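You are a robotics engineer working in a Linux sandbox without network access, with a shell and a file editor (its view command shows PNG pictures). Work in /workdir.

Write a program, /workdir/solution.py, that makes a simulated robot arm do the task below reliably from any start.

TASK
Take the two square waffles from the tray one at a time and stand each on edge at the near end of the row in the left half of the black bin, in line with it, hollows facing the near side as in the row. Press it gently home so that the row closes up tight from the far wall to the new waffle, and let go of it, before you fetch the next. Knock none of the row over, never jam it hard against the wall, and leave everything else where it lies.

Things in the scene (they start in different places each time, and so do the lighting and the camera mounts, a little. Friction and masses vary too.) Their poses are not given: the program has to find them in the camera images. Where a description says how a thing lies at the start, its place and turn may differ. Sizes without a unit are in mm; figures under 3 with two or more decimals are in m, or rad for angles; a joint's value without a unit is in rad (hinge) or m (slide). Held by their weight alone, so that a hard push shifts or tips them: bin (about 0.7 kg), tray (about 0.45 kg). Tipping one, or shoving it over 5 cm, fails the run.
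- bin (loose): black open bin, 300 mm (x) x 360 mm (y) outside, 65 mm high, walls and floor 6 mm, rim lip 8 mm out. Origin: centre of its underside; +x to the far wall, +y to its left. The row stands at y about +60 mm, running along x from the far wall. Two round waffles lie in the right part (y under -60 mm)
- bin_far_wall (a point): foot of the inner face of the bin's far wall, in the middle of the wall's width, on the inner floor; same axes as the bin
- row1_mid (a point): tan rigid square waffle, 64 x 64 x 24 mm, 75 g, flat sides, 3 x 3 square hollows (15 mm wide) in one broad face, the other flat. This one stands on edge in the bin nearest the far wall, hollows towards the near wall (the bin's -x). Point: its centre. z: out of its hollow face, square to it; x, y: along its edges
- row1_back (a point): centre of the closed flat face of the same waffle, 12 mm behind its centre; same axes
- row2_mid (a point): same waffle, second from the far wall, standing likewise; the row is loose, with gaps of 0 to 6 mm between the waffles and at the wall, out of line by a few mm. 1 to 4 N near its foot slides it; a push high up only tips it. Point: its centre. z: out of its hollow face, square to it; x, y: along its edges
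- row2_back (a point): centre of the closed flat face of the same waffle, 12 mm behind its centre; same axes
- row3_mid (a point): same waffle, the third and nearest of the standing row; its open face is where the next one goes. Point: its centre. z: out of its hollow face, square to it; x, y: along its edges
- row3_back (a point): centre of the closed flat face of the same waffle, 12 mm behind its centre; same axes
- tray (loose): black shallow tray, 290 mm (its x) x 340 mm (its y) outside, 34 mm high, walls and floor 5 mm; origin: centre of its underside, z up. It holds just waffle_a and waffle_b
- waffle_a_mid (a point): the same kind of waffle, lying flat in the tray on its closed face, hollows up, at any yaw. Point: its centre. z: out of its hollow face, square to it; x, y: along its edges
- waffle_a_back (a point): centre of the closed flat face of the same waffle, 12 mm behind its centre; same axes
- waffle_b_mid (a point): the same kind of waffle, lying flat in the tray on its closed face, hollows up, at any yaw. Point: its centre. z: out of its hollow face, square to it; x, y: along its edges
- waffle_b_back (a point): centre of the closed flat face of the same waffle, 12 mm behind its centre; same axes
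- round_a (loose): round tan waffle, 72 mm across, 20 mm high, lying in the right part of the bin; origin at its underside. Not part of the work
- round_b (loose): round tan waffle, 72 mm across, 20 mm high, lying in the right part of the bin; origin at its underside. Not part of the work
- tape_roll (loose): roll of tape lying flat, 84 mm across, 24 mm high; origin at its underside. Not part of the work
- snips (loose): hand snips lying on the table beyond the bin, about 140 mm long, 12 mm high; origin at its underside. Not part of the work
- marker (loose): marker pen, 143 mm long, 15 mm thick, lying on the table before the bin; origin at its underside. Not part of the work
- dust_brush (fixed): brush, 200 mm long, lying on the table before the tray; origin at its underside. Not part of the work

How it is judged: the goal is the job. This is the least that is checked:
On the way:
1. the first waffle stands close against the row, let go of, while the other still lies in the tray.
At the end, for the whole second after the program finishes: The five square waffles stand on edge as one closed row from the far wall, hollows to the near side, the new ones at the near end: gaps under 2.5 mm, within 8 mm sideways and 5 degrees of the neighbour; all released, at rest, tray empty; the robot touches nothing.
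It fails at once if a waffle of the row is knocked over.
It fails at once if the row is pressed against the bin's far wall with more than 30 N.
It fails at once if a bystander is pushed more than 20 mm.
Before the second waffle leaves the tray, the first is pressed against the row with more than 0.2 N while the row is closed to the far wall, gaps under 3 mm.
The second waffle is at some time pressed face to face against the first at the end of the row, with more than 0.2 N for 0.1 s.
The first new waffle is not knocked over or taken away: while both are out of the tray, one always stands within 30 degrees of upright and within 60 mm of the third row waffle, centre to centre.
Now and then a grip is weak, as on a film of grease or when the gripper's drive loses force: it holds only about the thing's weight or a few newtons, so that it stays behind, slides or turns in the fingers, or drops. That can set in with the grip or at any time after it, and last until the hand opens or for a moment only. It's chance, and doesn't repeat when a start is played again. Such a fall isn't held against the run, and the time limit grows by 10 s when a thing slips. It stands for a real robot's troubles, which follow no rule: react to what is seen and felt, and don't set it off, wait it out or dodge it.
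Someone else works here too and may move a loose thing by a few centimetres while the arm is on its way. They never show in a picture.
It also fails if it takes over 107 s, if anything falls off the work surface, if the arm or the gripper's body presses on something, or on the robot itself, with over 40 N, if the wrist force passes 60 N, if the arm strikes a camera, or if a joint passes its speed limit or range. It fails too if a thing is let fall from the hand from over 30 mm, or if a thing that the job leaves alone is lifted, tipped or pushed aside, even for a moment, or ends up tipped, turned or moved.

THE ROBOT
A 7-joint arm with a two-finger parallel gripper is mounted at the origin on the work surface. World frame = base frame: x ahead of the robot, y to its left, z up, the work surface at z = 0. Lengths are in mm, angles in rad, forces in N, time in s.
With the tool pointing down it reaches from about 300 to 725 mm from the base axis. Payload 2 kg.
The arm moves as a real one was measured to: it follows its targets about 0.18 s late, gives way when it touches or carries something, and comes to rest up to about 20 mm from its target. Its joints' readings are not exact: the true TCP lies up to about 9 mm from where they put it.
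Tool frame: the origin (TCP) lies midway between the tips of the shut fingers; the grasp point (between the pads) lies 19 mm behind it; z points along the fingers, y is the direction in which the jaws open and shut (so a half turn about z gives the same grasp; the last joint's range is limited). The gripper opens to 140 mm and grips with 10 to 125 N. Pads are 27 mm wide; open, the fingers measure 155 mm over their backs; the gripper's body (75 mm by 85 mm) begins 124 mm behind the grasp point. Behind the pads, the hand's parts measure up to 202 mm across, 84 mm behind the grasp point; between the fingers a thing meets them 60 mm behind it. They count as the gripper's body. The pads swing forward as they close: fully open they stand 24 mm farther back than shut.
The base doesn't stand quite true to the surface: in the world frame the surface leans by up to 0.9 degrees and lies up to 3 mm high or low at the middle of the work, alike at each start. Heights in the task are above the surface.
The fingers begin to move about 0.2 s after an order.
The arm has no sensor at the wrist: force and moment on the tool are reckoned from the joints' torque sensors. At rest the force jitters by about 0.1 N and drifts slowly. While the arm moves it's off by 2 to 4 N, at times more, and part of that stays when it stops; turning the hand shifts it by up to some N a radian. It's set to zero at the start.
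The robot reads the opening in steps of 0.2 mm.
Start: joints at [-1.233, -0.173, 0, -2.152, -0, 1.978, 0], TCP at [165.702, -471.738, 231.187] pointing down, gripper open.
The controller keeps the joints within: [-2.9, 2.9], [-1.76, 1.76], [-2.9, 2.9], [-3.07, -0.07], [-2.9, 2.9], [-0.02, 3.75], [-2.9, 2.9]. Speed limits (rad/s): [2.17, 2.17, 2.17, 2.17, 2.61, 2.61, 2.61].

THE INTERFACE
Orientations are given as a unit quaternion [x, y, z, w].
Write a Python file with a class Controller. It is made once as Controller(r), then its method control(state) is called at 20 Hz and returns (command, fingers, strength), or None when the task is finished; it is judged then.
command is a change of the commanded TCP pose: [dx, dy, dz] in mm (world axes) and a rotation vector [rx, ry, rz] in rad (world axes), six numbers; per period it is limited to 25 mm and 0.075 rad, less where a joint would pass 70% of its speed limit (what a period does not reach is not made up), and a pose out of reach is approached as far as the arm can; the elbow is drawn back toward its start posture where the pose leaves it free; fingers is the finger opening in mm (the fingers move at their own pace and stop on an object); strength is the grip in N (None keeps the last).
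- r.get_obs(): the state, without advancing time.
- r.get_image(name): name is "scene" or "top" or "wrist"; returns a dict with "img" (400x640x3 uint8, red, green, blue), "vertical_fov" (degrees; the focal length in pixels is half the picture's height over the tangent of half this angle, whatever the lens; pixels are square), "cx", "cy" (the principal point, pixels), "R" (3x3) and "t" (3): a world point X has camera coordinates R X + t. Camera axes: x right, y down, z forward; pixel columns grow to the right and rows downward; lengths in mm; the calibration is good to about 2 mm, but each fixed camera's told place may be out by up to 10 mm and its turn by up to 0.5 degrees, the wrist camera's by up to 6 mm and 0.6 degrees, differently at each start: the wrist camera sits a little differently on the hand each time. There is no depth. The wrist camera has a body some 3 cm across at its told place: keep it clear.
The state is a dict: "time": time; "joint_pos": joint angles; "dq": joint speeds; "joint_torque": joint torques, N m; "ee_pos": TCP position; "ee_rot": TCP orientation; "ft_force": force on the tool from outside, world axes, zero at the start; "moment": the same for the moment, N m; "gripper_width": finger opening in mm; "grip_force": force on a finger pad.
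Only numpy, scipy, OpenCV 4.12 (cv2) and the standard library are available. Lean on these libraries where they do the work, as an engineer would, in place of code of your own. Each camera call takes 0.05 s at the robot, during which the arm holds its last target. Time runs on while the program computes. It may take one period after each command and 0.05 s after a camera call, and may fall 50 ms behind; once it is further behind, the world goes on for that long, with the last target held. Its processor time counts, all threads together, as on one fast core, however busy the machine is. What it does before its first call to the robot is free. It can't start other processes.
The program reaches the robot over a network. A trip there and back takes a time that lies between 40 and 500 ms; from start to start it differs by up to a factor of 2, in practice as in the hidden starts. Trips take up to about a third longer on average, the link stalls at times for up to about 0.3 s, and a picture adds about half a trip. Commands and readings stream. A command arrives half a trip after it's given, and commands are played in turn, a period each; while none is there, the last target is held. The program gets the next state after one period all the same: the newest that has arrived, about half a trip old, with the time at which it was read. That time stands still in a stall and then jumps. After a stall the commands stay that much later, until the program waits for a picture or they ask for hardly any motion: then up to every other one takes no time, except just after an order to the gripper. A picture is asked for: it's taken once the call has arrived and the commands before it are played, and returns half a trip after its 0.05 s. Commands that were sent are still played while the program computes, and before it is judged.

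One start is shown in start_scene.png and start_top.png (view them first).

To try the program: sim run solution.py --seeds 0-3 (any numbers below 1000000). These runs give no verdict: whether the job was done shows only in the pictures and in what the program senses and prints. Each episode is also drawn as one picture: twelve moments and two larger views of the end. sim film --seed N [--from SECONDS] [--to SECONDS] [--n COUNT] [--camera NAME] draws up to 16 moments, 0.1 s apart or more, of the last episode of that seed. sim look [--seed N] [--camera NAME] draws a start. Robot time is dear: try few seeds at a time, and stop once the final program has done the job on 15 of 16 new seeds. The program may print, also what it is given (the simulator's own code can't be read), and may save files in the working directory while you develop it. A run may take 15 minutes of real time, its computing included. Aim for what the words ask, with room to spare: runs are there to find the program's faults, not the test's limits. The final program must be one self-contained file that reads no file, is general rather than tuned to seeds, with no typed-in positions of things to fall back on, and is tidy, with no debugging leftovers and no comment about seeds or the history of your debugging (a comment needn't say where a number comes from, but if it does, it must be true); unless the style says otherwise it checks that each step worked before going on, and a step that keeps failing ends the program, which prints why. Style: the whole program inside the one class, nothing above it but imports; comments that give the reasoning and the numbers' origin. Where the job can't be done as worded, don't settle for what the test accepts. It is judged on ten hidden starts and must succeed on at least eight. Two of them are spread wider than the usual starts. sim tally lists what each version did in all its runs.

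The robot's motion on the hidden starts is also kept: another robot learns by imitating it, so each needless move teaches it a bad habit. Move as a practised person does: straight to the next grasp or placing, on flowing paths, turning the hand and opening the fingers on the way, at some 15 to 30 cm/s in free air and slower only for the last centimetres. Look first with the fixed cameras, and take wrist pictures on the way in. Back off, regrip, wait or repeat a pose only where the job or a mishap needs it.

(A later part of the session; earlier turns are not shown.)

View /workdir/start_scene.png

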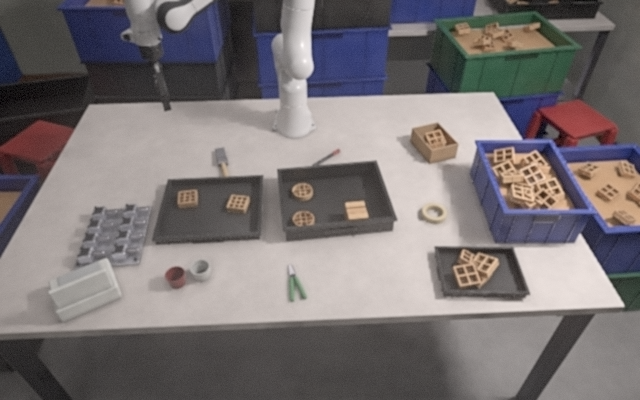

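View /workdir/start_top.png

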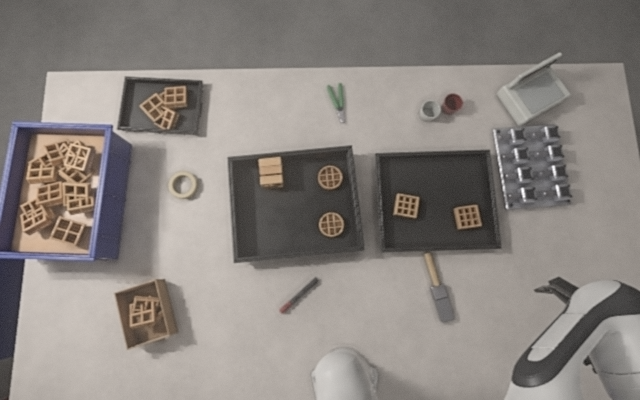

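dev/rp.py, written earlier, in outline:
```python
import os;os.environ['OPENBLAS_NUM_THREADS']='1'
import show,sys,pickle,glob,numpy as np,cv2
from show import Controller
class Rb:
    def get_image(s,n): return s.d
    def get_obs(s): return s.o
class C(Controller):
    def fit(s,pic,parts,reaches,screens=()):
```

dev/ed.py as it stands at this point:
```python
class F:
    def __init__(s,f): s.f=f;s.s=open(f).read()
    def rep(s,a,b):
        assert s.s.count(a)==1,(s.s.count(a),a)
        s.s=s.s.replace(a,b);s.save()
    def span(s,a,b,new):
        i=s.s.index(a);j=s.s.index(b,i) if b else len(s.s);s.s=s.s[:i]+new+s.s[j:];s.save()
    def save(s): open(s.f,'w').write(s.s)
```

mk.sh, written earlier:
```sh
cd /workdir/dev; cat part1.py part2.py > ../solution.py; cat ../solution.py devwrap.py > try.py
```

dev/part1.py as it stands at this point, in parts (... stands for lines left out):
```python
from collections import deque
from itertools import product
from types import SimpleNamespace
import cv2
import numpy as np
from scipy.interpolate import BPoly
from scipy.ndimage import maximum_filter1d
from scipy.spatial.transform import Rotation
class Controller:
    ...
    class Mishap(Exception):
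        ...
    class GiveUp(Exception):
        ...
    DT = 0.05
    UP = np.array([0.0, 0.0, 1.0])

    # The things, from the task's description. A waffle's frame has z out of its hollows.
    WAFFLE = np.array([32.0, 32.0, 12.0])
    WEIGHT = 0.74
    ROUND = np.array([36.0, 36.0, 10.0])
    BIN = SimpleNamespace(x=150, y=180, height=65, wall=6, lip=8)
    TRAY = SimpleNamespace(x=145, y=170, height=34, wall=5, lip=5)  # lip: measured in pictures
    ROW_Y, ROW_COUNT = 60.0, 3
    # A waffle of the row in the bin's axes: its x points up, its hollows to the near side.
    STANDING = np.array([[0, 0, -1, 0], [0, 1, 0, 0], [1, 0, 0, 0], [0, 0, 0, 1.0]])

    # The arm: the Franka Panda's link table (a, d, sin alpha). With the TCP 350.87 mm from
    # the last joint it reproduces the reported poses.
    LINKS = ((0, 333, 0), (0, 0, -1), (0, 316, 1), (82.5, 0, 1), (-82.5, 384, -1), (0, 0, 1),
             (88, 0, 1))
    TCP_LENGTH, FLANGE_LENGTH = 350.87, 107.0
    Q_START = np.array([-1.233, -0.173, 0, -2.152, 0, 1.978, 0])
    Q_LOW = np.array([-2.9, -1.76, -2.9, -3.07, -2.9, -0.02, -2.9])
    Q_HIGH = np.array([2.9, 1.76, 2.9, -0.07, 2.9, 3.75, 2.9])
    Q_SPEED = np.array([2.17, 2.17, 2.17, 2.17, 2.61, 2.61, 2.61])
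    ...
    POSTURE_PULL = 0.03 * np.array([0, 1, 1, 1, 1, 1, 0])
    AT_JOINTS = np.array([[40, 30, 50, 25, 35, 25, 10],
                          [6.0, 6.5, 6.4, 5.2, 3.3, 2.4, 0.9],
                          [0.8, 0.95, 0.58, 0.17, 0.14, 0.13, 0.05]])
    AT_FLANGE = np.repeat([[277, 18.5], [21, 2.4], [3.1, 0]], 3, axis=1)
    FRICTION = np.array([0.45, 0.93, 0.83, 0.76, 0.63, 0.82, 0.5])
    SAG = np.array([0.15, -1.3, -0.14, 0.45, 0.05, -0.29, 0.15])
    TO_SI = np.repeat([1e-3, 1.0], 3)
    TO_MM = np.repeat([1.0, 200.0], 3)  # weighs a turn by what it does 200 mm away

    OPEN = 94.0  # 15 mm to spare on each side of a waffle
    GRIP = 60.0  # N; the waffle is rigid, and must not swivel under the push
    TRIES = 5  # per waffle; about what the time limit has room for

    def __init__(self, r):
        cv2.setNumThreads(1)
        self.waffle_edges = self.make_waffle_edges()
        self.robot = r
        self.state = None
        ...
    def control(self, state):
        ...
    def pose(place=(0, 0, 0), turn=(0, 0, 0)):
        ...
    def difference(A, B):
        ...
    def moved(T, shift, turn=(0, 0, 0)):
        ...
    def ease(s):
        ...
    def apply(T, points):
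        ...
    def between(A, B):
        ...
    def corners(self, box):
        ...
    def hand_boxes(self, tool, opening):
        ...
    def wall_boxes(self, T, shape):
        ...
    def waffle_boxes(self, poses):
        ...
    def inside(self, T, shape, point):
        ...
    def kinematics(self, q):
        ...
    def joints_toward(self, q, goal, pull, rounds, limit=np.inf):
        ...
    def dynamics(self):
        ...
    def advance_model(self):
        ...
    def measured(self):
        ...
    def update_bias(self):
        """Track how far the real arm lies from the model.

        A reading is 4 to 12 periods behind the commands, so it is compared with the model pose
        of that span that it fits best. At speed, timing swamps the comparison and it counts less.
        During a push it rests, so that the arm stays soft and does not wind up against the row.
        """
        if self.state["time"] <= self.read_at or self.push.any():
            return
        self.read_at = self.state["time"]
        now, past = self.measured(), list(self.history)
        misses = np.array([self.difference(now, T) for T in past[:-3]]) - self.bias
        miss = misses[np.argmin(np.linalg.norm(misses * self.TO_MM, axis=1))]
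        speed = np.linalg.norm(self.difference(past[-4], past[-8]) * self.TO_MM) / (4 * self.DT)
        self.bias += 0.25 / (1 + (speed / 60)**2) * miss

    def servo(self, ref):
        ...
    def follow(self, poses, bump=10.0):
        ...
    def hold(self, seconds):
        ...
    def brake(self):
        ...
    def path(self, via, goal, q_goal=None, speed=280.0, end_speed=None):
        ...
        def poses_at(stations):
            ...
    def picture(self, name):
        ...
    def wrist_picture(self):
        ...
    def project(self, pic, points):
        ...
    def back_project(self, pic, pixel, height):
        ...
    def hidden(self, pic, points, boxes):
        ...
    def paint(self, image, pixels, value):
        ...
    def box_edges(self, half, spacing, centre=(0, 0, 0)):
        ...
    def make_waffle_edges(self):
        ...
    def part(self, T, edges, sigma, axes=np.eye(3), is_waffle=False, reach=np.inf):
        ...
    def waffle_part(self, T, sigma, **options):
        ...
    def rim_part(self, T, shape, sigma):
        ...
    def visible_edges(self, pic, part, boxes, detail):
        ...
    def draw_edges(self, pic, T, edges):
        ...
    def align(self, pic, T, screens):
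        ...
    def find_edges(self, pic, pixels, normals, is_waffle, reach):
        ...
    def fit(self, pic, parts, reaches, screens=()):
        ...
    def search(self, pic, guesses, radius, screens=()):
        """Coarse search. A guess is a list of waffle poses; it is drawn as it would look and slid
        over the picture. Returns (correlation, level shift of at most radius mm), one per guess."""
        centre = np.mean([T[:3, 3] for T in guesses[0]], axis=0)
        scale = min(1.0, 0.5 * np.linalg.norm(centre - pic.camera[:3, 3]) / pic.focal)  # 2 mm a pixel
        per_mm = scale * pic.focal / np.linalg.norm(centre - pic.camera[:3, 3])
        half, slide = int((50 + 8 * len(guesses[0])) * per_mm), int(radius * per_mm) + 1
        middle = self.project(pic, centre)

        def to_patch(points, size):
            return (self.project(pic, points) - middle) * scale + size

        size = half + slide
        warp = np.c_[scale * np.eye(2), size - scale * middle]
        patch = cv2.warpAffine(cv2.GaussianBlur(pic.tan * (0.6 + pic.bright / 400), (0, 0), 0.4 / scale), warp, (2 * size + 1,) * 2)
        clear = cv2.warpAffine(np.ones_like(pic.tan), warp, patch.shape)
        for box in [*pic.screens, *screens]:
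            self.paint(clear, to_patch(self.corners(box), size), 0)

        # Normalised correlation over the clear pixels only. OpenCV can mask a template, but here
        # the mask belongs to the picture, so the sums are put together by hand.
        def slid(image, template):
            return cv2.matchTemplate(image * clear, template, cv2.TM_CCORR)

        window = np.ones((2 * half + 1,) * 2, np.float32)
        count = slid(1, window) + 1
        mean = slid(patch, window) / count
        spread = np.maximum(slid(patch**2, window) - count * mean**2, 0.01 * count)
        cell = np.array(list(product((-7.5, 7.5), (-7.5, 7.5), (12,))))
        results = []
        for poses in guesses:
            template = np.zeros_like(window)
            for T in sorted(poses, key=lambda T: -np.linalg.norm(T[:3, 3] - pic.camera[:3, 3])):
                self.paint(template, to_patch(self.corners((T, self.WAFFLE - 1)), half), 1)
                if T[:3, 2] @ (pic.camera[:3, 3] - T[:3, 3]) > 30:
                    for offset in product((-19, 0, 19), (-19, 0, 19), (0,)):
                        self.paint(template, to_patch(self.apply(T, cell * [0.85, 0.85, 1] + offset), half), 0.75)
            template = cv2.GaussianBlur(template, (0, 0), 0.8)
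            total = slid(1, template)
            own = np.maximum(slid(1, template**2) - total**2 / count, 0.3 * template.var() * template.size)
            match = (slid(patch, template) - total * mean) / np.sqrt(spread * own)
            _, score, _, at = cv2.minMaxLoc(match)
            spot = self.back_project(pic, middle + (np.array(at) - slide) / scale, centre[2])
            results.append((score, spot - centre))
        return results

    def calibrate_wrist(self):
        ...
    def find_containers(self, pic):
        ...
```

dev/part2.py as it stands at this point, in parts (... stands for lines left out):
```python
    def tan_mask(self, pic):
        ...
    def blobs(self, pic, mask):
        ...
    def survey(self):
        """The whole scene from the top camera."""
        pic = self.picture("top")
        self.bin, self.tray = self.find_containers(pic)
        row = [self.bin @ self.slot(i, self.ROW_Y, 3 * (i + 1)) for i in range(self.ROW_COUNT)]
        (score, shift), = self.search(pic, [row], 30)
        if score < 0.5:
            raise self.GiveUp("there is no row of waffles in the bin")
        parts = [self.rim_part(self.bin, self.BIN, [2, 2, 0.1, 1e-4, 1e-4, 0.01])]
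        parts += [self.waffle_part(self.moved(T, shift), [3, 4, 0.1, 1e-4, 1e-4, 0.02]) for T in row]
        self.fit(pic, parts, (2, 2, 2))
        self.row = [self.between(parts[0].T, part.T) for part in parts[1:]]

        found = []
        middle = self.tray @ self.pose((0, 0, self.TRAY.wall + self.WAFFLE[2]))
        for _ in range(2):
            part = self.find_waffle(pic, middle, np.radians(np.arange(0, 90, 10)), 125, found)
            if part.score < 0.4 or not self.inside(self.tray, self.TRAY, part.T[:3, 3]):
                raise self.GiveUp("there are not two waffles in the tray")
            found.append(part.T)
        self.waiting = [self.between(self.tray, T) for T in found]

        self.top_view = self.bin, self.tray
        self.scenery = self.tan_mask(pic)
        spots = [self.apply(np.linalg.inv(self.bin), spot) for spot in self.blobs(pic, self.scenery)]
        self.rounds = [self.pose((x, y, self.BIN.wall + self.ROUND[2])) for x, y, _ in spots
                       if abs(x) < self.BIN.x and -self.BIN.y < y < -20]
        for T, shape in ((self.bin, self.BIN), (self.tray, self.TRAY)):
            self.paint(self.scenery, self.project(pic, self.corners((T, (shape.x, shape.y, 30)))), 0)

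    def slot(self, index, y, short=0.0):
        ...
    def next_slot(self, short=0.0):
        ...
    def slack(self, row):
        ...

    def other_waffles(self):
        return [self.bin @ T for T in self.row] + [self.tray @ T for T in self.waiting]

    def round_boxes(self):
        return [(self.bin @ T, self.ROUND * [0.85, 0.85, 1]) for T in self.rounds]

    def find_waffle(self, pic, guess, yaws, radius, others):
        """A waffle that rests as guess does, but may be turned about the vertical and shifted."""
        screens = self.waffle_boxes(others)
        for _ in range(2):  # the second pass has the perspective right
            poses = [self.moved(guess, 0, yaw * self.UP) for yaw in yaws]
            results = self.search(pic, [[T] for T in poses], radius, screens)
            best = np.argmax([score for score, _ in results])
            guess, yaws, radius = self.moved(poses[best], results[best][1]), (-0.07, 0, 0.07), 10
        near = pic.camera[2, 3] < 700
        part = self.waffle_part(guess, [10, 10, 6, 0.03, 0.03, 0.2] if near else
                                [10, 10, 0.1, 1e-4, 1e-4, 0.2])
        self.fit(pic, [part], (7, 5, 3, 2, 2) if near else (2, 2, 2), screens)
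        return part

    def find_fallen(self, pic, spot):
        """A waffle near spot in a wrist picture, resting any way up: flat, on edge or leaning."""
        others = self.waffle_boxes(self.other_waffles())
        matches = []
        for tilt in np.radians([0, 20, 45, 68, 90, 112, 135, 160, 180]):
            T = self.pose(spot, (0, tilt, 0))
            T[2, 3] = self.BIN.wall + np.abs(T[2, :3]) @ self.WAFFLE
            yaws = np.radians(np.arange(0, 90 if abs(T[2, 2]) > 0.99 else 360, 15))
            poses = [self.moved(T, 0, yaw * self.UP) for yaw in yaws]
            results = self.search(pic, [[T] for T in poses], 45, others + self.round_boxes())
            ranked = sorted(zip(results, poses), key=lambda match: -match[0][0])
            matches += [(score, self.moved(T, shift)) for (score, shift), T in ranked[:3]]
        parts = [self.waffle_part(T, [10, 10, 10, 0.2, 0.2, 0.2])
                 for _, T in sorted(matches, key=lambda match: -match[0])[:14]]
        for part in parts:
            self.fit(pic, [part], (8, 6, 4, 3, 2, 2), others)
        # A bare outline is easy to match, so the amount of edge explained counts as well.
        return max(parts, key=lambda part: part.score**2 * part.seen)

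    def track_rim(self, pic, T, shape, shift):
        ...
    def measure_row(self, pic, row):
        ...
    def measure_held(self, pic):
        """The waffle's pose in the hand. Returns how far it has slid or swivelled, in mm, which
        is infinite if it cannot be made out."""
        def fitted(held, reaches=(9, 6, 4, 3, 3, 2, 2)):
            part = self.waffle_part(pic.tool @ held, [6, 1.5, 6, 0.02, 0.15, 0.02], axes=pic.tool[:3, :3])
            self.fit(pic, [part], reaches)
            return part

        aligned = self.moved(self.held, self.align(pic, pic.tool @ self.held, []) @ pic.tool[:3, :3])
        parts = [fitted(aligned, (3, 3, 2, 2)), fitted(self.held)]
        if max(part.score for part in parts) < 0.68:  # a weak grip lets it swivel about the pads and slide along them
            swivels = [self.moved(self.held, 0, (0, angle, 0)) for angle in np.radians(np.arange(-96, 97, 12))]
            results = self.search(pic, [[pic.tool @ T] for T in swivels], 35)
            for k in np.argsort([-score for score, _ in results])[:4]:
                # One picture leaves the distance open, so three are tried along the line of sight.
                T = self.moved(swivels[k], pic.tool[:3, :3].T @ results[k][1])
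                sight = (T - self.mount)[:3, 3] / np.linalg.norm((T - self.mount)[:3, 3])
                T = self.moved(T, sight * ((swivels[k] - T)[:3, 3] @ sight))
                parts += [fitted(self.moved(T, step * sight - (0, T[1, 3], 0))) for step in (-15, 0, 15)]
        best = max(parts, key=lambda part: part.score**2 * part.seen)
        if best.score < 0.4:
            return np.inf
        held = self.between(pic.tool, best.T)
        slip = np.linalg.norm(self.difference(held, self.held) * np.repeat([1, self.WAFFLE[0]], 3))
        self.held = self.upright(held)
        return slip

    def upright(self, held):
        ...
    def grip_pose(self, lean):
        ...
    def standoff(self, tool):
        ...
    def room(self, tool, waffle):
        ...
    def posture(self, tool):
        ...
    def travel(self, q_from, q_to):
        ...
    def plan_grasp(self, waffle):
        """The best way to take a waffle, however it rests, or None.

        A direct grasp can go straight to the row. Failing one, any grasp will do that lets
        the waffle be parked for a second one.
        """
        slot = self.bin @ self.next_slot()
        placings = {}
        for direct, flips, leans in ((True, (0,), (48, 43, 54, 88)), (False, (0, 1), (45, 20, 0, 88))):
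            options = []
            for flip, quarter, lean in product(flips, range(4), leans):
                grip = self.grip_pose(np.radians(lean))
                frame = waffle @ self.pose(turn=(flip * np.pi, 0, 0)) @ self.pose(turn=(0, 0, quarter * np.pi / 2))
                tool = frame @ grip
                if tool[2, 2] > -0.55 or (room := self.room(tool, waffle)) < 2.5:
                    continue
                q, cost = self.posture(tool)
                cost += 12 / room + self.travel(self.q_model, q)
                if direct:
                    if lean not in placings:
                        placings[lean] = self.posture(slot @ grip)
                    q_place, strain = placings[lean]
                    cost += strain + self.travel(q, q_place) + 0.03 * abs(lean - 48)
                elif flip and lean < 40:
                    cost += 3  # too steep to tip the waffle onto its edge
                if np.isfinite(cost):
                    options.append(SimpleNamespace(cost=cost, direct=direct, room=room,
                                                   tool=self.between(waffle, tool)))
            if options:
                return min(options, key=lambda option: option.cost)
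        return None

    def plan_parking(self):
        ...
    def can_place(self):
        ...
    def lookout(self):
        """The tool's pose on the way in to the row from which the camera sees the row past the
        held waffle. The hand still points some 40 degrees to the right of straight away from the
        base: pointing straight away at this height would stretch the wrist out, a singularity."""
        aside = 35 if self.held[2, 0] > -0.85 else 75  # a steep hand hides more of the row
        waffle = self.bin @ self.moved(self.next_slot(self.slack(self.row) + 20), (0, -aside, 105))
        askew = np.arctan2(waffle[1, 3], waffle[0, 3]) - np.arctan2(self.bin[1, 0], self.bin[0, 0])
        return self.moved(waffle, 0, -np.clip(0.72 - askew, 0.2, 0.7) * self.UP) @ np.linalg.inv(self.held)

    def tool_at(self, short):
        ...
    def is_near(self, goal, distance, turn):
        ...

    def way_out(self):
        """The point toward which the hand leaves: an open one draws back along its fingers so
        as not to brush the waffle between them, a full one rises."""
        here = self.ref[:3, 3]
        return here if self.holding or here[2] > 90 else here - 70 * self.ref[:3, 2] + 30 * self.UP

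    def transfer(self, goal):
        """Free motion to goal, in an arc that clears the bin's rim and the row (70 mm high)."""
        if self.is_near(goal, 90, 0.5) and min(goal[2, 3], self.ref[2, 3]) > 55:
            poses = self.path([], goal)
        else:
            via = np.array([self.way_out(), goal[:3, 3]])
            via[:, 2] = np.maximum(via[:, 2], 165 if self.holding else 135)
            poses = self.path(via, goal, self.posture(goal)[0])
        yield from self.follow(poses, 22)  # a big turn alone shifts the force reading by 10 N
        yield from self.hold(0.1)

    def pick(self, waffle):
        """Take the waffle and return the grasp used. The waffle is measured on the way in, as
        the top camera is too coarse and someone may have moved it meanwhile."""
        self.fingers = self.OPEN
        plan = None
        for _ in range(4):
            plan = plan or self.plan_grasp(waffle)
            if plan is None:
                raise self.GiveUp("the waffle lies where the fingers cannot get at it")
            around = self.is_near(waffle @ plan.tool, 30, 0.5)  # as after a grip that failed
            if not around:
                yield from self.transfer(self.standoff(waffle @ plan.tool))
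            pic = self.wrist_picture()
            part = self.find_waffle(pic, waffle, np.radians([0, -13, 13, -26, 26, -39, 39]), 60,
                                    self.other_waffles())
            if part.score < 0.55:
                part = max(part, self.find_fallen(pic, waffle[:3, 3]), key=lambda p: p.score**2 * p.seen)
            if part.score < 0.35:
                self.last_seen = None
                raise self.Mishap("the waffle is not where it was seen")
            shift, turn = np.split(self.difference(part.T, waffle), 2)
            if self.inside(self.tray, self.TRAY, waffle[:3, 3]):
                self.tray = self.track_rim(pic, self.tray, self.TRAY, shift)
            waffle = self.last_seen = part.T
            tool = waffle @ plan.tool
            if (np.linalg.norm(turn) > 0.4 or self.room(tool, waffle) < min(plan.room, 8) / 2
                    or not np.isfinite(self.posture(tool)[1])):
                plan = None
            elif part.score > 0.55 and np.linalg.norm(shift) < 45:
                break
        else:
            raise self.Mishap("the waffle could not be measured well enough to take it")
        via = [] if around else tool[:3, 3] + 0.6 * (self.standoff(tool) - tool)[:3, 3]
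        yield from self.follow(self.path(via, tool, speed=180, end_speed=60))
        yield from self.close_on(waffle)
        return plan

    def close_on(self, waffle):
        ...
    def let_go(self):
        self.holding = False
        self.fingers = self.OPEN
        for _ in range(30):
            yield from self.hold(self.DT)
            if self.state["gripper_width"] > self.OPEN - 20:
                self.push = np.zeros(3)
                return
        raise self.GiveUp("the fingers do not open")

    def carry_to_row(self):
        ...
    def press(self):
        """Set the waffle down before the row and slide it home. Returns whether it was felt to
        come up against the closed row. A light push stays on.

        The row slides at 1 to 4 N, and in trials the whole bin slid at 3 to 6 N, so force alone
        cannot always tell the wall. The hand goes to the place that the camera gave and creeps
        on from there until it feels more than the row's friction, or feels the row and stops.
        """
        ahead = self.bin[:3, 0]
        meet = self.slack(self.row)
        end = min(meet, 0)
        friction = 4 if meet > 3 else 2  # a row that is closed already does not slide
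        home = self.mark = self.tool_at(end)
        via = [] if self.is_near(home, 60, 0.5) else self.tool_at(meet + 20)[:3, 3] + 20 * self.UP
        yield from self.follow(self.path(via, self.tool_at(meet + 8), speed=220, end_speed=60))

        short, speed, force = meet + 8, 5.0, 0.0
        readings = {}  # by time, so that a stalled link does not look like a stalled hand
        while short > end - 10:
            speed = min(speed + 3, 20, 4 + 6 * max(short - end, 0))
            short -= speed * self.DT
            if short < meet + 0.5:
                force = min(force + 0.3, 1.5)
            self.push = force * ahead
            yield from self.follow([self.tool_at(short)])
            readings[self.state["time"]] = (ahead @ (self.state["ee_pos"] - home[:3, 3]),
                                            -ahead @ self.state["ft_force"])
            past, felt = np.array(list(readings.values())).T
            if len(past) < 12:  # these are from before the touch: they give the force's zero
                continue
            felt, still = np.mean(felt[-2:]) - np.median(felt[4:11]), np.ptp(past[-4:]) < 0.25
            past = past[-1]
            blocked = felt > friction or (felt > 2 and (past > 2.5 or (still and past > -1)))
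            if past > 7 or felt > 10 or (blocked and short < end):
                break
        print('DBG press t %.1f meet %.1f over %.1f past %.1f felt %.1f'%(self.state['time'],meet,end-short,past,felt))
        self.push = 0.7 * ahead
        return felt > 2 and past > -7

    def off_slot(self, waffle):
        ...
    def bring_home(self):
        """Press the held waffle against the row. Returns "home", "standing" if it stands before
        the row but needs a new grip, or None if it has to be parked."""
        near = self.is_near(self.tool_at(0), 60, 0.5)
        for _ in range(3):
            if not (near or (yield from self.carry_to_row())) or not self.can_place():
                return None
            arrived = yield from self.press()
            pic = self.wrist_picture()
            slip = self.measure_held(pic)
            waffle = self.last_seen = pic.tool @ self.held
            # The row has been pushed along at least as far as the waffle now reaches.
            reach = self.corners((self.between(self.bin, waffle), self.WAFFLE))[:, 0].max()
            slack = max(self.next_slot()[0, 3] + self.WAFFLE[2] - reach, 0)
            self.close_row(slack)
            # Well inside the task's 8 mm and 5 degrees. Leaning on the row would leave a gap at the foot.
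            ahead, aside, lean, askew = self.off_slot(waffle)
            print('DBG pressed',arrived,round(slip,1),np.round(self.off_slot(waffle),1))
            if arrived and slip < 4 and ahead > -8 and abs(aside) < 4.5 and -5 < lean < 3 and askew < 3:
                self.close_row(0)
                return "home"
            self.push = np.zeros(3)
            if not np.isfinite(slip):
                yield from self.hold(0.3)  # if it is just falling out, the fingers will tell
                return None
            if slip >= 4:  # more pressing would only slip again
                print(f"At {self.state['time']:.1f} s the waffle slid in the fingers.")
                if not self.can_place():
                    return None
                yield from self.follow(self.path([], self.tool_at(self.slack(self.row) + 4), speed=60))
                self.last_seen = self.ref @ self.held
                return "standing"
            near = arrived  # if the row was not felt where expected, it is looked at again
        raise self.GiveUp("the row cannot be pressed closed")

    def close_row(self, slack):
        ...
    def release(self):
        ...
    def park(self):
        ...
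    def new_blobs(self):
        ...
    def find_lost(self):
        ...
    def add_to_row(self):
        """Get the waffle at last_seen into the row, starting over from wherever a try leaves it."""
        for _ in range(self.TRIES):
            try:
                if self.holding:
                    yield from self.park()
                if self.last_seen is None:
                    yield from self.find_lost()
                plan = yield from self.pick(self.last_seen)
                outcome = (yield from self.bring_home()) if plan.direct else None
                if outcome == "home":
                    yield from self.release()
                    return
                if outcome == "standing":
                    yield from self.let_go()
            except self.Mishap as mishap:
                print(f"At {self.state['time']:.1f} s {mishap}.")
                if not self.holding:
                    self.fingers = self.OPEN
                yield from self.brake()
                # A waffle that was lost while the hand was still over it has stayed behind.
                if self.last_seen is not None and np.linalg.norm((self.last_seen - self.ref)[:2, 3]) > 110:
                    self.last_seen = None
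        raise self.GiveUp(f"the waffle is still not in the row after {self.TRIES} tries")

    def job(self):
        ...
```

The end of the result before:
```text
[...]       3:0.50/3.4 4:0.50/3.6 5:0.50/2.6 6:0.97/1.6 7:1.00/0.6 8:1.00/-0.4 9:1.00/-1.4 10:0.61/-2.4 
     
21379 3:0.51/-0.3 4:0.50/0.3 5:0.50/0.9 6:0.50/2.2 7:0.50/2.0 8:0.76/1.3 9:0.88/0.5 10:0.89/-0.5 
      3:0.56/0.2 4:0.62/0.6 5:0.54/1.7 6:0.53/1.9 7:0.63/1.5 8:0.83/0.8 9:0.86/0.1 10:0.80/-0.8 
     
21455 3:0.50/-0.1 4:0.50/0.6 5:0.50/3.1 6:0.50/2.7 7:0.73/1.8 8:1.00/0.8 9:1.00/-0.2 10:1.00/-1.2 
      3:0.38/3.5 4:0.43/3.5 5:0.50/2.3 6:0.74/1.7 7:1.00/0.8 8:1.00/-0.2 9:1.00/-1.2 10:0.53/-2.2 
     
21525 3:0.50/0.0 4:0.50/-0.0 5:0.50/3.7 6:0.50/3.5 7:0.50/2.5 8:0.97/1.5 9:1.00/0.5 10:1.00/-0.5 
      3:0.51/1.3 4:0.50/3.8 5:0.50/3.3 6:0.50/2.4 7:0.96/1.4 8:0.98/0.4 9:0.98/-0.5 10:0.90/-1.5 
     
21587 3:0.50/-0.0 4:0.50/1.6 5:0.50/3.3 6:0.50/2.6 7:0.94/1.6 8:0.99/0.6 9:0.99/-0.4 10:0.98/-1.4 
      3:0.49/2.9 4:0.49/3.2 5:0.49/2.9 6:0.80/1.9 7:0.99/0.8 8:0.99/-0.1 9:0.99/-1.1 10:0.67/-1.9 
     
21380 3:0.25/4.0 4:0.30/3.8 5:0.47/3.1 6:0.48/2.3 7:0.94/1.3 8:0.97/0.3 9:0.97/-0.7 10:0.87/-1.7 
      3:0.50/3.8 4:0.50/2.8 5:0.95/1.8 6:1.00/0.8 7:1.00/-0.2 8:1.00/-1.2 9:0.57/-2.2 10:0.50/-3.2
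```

```bash
cd /workdir/dev; cat > rib.py <<'E'
from rp import *
out=[]
for n in sys.argv[1:]:
    L=show.load(n);c=C(Rb())
    for i,(nm,t,d) in enumerate(L['shots']):
        if nm!='wrist' or i<2: continue
        one=[x for x in L['fits'] if x[0]==i and len(x[3])==1 and x[3][0]['is_waffle']]
        if not one: continue
        j,cam,scr,(p,)=max(one,key=lambda x:x[3][0]['score']**2*x[3][0]['seen'])
        c.robot.d=d;pic=Controller.picture(c,'wrist');pic.camera=cam;T=p['T']
        s=cam[:3,3]-T[:3,3];tw=s@T[:3,2]
        g=np.stack(np.meshgrid(np.arange(-20,21.),np.arange(-20,21.),[np.sign(tw)*12]),-1)[:,:,0]
        P=cv2.remap(pic.bright,np.float32(c.project(pic,c.apply(T,g))),None,cv2.INTER_LINEAR)
        Lg=np.log(P+20);r=[np.median(abs(Lg-cv2.blur(Lg,k))) for k in((13,1),(1,13))]
        print(n,i,'cos %.2f'%((abs(tw)-12)/np.linalg.norm(s)),'hollow' if tw>0 else 'plain ',np.round(np.array(r)*100,1))
        out.append(cv2.resize(np.uint8(P),(123,123)))
while len(out)%12:out.append(out[0]*0)
cv2.imwrite('../pics/a.png',np.vstack([np.hstack(out[i:i+12]) for i in range(0,len(out),12)]))
E
python rib.py 21607 21587
```

```text
21607 2 cos 0.87 hollow [ 8.8 10.8]
21607 3 cos 0.87 hollow [11.9  8.2]
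21607 4 cos 0.90 hollow [8.6 7.6]
21607 5 cos 0.51 hollow [4.6 2.1]
21607 7 cos 0.07 plain  [0.8 1.7]
21607 8 cos 0.22 plain  [1.6 3.7]
21607 9 cos 0.30 plain  [6.5 7.8]
21607 10 cos 0.24 plain  [0.5 0.9]
21607 11 cos 0.23 hollow [2.5 5.9]
21607 12 cos 0.34 hollow [2.2 4.6]
21607 13 cos 0.31 hollow [4.7 7.2]
21607 14 cos 0.36 hollow [6.2 6.6]
21587 2 cos 0.82 hollow [11.1 11.9]
21587 3 cos 0.84 hollow [11.1 10.9]
21587 4 cos 0.84 hollow [10.8  6.4]
21587 5 cos 0.85 hollow [11.7  6.2]
21587 6 cos 0.82 hollow [13.  10.8]
21587 7 cos 0.84 hollow [11.3 10.6]
21587 8 cos 0.84 hollow [9.9 5.6]
21587 9 cos 0.85 hollow [11.3  6.5]
```

```bash
cd /workdir/dev; cat > e9.py <<'E'
from ed import F
f=F('part1.py')
f.rep("wall=5, lip=5)  # lip: measured in pictures","wall=5, lip=8)  # lip: measured in pictures")
f.rep("TRIES = 5  # per waffle; about what the time limit has room for","TRIES = 8  # per waffle; about what the time limit has room for")
f.rep("""        self.holding = False
        self.held = None  # the waffle's pose in the tool frame
""","""        self.holding = False
        self.touching = False  # whether the held waffle may be on the floor or against the row
        self.held = None  # the waffle's pose in the tool frame
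        self.last_seen = None  # where the waffle in work was last seen; None if it is lost

        # Filled in by calibrate_wrist() and survey().
        self.mount = self.told_mount = None
        self.bin = self.tray = self.top_view = self.scenery = None
        self.row, self.rounds, self.waiting = [], [], []
""")
f.rep("During a push it rests, so that the arm stays soft and does not wind up against the row.","In contact it rests, so that the arm stays soft and does not wind up against row or floor.")
f.rep("or self.push.any():","or self.touching:")
f.rep("""        patch = cv2.warpAffine(cv2.GaussianBlur(pic.tan * (0.6 + pic.bright / 400), (0, 0), 0.4 / scale), warp, (2 * size + 1,) * 2)
""","""        look = cv2.GaussianBlur(pic.tan * (0.6 + pic.bright / 400), (0, 0), 0.4 / scale)
        patch = cv2.warpAffine(look, warp, (2 * size + 1,) * 2)
""")
f=F('part2.py')
f.span("    def find_waffle(","    def find_fallen(",'''    def find_waffle(self, pic, guess, yaws, radius, screens):
        """Coarse pose of a waffle that rests as guess does, but may be turned and shifted."""
        for _ in range(2):  # the second pass has the perspective right
            poses = [self.moved(guess, 0, yaw * self.UP) for yaw in yaws]
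            results = self.search(pic, [[T] for T in poses], radius, screens)
            best = np.argmax([score for score, _ in results])
            guess, yaws, radius = self.moved(poses[best], results[best][1]), (-0.07, 0, 0.07), 10
        return guess

    def best_of(self, parts):
        """A bare outline is easy to match, so the amount of edge explained counts as well."""
        return max(parts, key=lambda part: part.score**2 * part.seen)

    def right_way_round(self, pic, part, screens):
        """At a glancing view a waffle fits either way round, so the broad face in view is checked
        for ribs. In pictures they varied its brightness by 4 % or more, a plain face by 1 %."""
        sight = pic.camera[:3, 3] - part.T[:3, 3]
        toward = sight @ part.T[:3, 2]
        if abs(toward) - self.WAFFLE[2] < 0.12 * np.linalg.norm(sight):
            return part
        span = np.arange(-20, 21)
        face = np.dstack(np.meshgrid(span, span, np.sign(toward) * self.WAFFLE[2]))
        pixels = np.float32(self.project(pic, self.apply(part.T, face)))
        shade = np.log(cv2.remap(pic.bright, pixels, None, cv2.INTER_LINEAR) + 20)
        relief = max(np.median(np.abs(shade - cv2.blur(shade, size))) for size in ((13, 1), (1, 13)))
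        if (relief > 0.022) != (toward > 0):
            part = self.waffle_part(part.T @ self.pose(turn=(np.pi, 0, 0)), [3, 3, 3, 0.05, 0.05, 0.05])
            self.fit(pic, [part], (3, 2, 2), screens)
        return part

    def measure_waffle(self, pic, guess):
        """The waffle to be taken, in a wrist picture: at guess, or within 60 mm of it."""
        others = self.waffle_boxes(self.other_waffles())
        behind = self.hidden(pic, np.array(self.other_waffles())[:, :3, 3], [(guess, self.WAFFLE + 8)])
        found = self.find_waffle(pic, guess, np.radians([0, -13, 13, -26, 26, -39, 39]), 60,
                                 [box for box, skip in zip(others, behind) if not skip])
        aligned = self.moved(guess, self.align(pic, guess, others))
        parts = []
        for T, reaches in ((found, (7, 5, 3, 2, 2)), (aligned, (3, 3, 2, 2))):
            parts.append(self.waffle_part(T, [10, 10, 6, 0.03, 0.03, 0.2]))
            self.fit(pic, parts[-1:], reaches, others)
        part = self.best_of(parts)
        if part.score > 0.45:
            part = self.right_way_round(pic, part, others)
        return part if part.score > 0.55 else self.best_of([part, self.find_fallen(pic, guess[:3, 3])])

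''')
f.rep("""        # A bare outline is easy to match, so the amount of edge explained counts as well.
        return max(parts, key=lambda part: part.score**2 * part.seen)
""","""        return self.right_way_round(pic, self.best_of(parts), others)
""")
f.rep("""            part = self.find_waffle(pic, middle, np.radians(np.arange(0, 90, 10)), 125, found)
""","""            screens = self.waffle_boxes(found)
            T = self.find_waffle(pic, middle, np.radians(np.arange(0, 90, 10)), 125, screens)
            part = self.waffle_part(T, [10, 10, 0.1, 1e-4, 1e-4, 0.2])
            self.fit(pic, [part], (2, 2, 2), screens)
""")
f.span("            part = self.find_waffle(pic, waffle, np","            if part.score < 0.35","            part = self.measure_waffle(pic, waffle)\n")
f.rep("        best = max(parts, key=lambda part: part.score**2 * part.seen)\n","        best = self.best_of(parts)\n")
f.rep("""        if max(part.score for part in parts) < 0.68:  # a weak grip lets it swivel about the pads and slide along them
            swivels = [self.moved(self.held, 0, (0, angle, 0)) for angle in np.radians(np.arange(-96, 97, 12))]
""","""        if max(part.score for part in parts) < 0.68:
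            # A weak grip lets it swivel about the pads and slide along them.
            angles = np.radians(np.arange(-96, 97, 12))
            swivels = [self.moved(self.held, 0, (0, angle, 0)) for angle in angles]
""")
f.rep("0.03 * abs(lean - 48)","0.08 * abs(lean - 48)")
f.rep("""        aside = 35 if self.held[2, 0] > -0.85 else 75  # a steep hand hides more of the row
""","""        aside = 35 if self.held[2, 0] > -0.85 else 90  # a steep hand hides more of the row
""")
f.rep('''    def transfer(self, goal):
        """Free motion to goal, in an arc that clears the bin's rim and the row (70 mm high)."""
''','''    def back_off(self):
        """Draw the held waffle straight back from the row; rising in touch would drag the row."""
        here, ahead = self.measured()[:3, 3], self.bin[:3, 0]
        back = 8 + max(ahead @ (self.ref[:3, 3] - here), 0)
        self.push = np.zeros(3)
        yield from self.follow(self.path([], self.moved(self.ref, 2 * self.UP - back * ahead), speed=80))

    def transfer(self, goal):
        """Free motion to goal, in an arc that clears the bin's rim and the row (70 mm high)."""
        if self.touching and self.holding:
            yield from self.back_off()
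        self.touching = False
''')
f.rep("""        self.holding = False
        self.fingers = self.OPEN
        for _ in range(30):
            yield from self.hold(self.DT)
            if self.state["gripper_width"] > self.OPEN - 20:
                self.push = np.zeros(3)
""","""        self.holding, self.touching = False, True
        self.fingers = self.OPEN
        for _ in range(30):
            yield from self.hold(self.DT)
            if self.state["gripper_width"] > self.OPEN - 20:
                self.push, self.touching = np.zeros(3), False
""")
f.rep("friction = 4 if meet > 3 else 2  # a row that is closed already does not slide","friction = 4 if len(self.row) == self.ROW_COUNT else 2  # once closed, the row does not slide")
f.rep("""            if short < meet + 0.5:
                force = min(force + 0.3, 1.5)
""","""            if short < meet + 0.5:
                force, self.touching = min(force + 0.3, 1.5), True
""")
f.rep("felt > 2 and past > -7","felt > 2 and past > -10")
f.rep("ahead > -8 and","ahead > -11 and")
f.rep("""                if not self.holding:
                    self.fingers = self.OPEN
""","""                if not self.holding:
                    self.fingers, self.touching = self.OPEN, False
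""")
E
python e9.py; sh mk.sh; cat > t9.py <<'E'
from rp import *
import time
L=show.load('21607');c=C(Rb());c.F=[];j=0
for i,(nm,t,d) in enumerate(L['shots'][:-1]):
    if nm!='wrist' or i<2: continue
    c.robot.d=d;c.robot.o=L['obs'][j];j+=1;vars(c).update(pickle.loads(L['ev'][i]));c.idx=i
    if c.holding: continue
    pic=c.wrist_picture();t0=time.time()
    if c.last_seen is None: p=c.find_fallen(pic,c.bin[:3,3]+c.bin[:3,:3]@c.next_slot()[:3,3])
    else: p=c.measure_waffle(pic,c.last_seen)
    print(i,'%.2f/%d'%(p.score,p.seen),c.between(c.bin,p.T)[:3,2:].T.round(2),'%.2fs'%(time.time()-t0))
E
python t9.py
```

```text
2 0.96/193 [[   0.03   -0.      1.  ]
 [  56.72 -550.06   14.44]] 0.22s
5 0.67/178 [[-1.    0.    0.02]
 [56.95 61.94 35.79]] 0.21s
7 0.79/70 [[ 1.   -0.01 -0.02]
 [56.77 57.48 29.55]] 4.38s
8 0.93/89 [[-1.   -0.02 -0.01]
 [57.55 57.09 34.3 ]] 0.17s
10 0.94/85 [[ -1.    -0.02  -0.  ]
 [-38.42  59.24  36.89]] 0.20s
11 0.73/148 [[ -1.    -0.02  -0.01]
 [-40.56  60.33  35.51]] 0.19s
14 0.62/193 [[-1.   -0.    0.01]
 [57.16 59.56 45.51]] 4.49s
```

```bash
cd /workdir/dev; python - <<'E'
from ed import F
f=F('part2.py')
f.rep("""        short, speed, force = meet + 8, 5.0, 0.0
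""","""        short, speed, force, self.touching = meet + 8, 5.0, 0.0, False
""")
E
sh mk.sh
cat > dropwrap.py <<'E'

Logged = Controller
class Controller(Logged):
    n = 0; since = None; fired = None
    def control(s, st):
        out = Logged.control(s, st)
        if out is None: return out
        if s.holding and s.since is None: s.since = st['time']; s.n += 1
        if not s.holding: s.since = None
        if s.fired is None and s.since is not None and s.n == WHICH and st['time'] - s.since > AFTER:
            s.fired = st['time']; print('FORCED DROP at', round(st['time'], 1), s.ref[:3, 3].round())
        if s.fired is not None and st['time'] - s.fired < 0.35: return out[0], 80.0, out[2]
        return out
E
cat > drop.sh <<'E'
# seed which after
cd /workdir; (cat dev/try.py; echo "WHICH=$2; AFTER=$3"; cat dev/dropwrap.py) > dev/drop_$1.py; sim run dev/drop_$1.py --seeds $1 | grep -v drawn > dev/drop_$1.txt
E
sh drop.sh 12 1 0.7 & sh drop.sh 13 2 1.6 & sh drop.sh 14 1 2.4 & sh drop.sh 15 2 4.2 & wait; cat drop_1[2-5].txt
```

```text
seed 12: ran (39.8 s, 1.94 s of it while the program computed)
  peaks (forces smoothed over 0.04 s; joint_speed as a share of its limit): {'wrist_N': 4.71, 'joint_speed': 0.53}
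  printed:
    FORCED DROP at 5.9 [ 440. -219.  118.]
    At 6.9 s the waffle slipped out of the fingers.
    DBG press t 21.6 meet 7.7 over 0.8 past 0.5 felt 4.0
    DBG pressed True 0.7 [-1.6 -0.3 -0.9  0.2]
    DBG released 0.68 [-2.8  0.4  0.4  0.5]
    DBG press t 35.2 meet -0.1 over 1.5 past 0.3 felt 2.1
    DBG pressed True 0.7 [-1.5 -0.6 -1.3  0.5]
    DBG released 0.53 [-2.2 -0.5  0.9  0.7]
    DBG final 0.73 [ 2.7  2.1  1.6  1.2 -0.6] [61.4 60.4 61.4 62.2 62.1]
    Done: 5 waffles stand in a closed row.
    log 22111_28151
1 run
seed 13: ran (68.46 s, 4.01 s of it while the program computed)
  peaks (forces smoothed over 0.04 s; joint_speed as a share of its limit): {'wrist_N': 15.08, 'joint_speed': 0.56}
  printed:
    DBG press t 11.2 meet 5.2 over 0.1 past -5.8 felt 5.0
    DBG pressed True 1.2 [-6.7  1.  -2.1  1.4]
    DBG released 0.63 [-5.7  0.5  1.2  1.4]
    FORCED DROP at 20.2 [518. -41. 159.]
    At 21.2 s the waffle slipped out of the fingers.
    DBG press t 34.9 meet -4.2 over 0.1 past -8.8 felt 4.1
    DBG pressed True 17.2 [10.   3.2 -1.1  1. ]
    At 35.2 s the waffle slid in the fingers.
    At 35.9 s the hand ran into something.
    DBG press t 47.5 meet -3.3 over 0.1 past -6.3 felt 2.4
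    DBG pressed True 16.7 [10.7  2.4 -1.4  0.9]
    At 47.8 s the waffle slid in the fingers.
    DBG press t 52.7 meet 0.0 over 0.3 past -7.1 felt 2.6
    DBG pressed True 8.8 [-1.9  0.7  2.1  1. ]
    At 53.1 s the waffle slid in the fingers.
    At 53.8 s the hand ran into something.
    DBG press t 64.2 meet -1.2 over 0.5 past -1.6 felt 2.1
    DBG pressed True 0.5 [-1.9 -1.5 -1.   0.5]
    DBG released 0.6 [-2.3 -2.6  0.2  0.6]
    DBG final 0.66 [-0.6  2.   1.2  1.  -1.3] [61.2 59.  63.  63.4 62.2]
    Done: 5 waffles stand in a closed row.
    log 22256_28152
1 run
seed 14: ran (48.53 s, 2.12 s of it while the program computed)
  peaks (forces smoothed over 0.04 s; joint_speed as a share of its limit): {'wrist_N': 8.21, 'joint_speed': 0.53}
  printed:
    FORCED DROP at 8.9 [533. 259. 159.]
    At 9.8 s the waffle slipped out of the fingers.
    DBG press t 24.2 meet 9.0 over 0.1 past -2.5 felt 5.6
    DBG pressed True 2.3 [-2.2 -0.1 -3.5  0.4]
    DBG released 0.56 [-5.  -1.4 -1.8  0.6]
    DBG press t 44.4 meet -1.1 over 0.1 past -3.4 felt 3.9
    DBG pressed True 0.7 [-3.3 -0.5 -1.   0.5]
    DBG released 0.62 [-3.6 -0.1  0.8  1. ]
    DBG final 0.7 [-1.8  0.6  0.4  1.3  0.9] [59.4 60.1 59.3 60.9 62.6]
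    Done: 5 waffles stand in a closed row.
    log 22138_28158
1 run
seed 15: ran (48.08 s, 1.47 s of it while the program computed)
  peaks (forces smoothed over 0.04 s; joint_speed as a share of its limit): {'wrist_N': 16.8, 'joint_speed': 0.61}
  printed:
    DBG press t 12.5 meet 7.7 over 0.6 past -2.1 felt 5.7
    DBG pressed True 1.9 [-5.1 -3.1 -1.   0.2]
    DBG released 0.68 [-7.  -2.4 -0.4  0.9]
    FORCED DROP at 23.5 [521. 209.  72.]
    DBG press t 25.0 meet 1.6 over 0.0 past -8.4 felt 7.8
    DBG pressed True 17.2 [ 2.1  4.  -0.7  2.2]
    At 25.3 s the waffle slid in the fingers.
    At 26.1 s the hand ran into something.
    At 33.7 s the hand ran into something.
    DBG press t 43.9 meet 0.5 over 0.0 past -4.8 felt 2.8
    DBG pressed True 0.5 [-6.2 -0.3 -1.   0.7]
    DBG released 0.64 [-7.5 -0.3  0.5  0.8]
    DBG final 0.74 [-2.4  0.4  0.2  0.7  0.1] [61.1 61.2 57.1 58.6 62.6]
    Done: 5 waffles stand in a closed row.
    log 22172_28153
1 run
```

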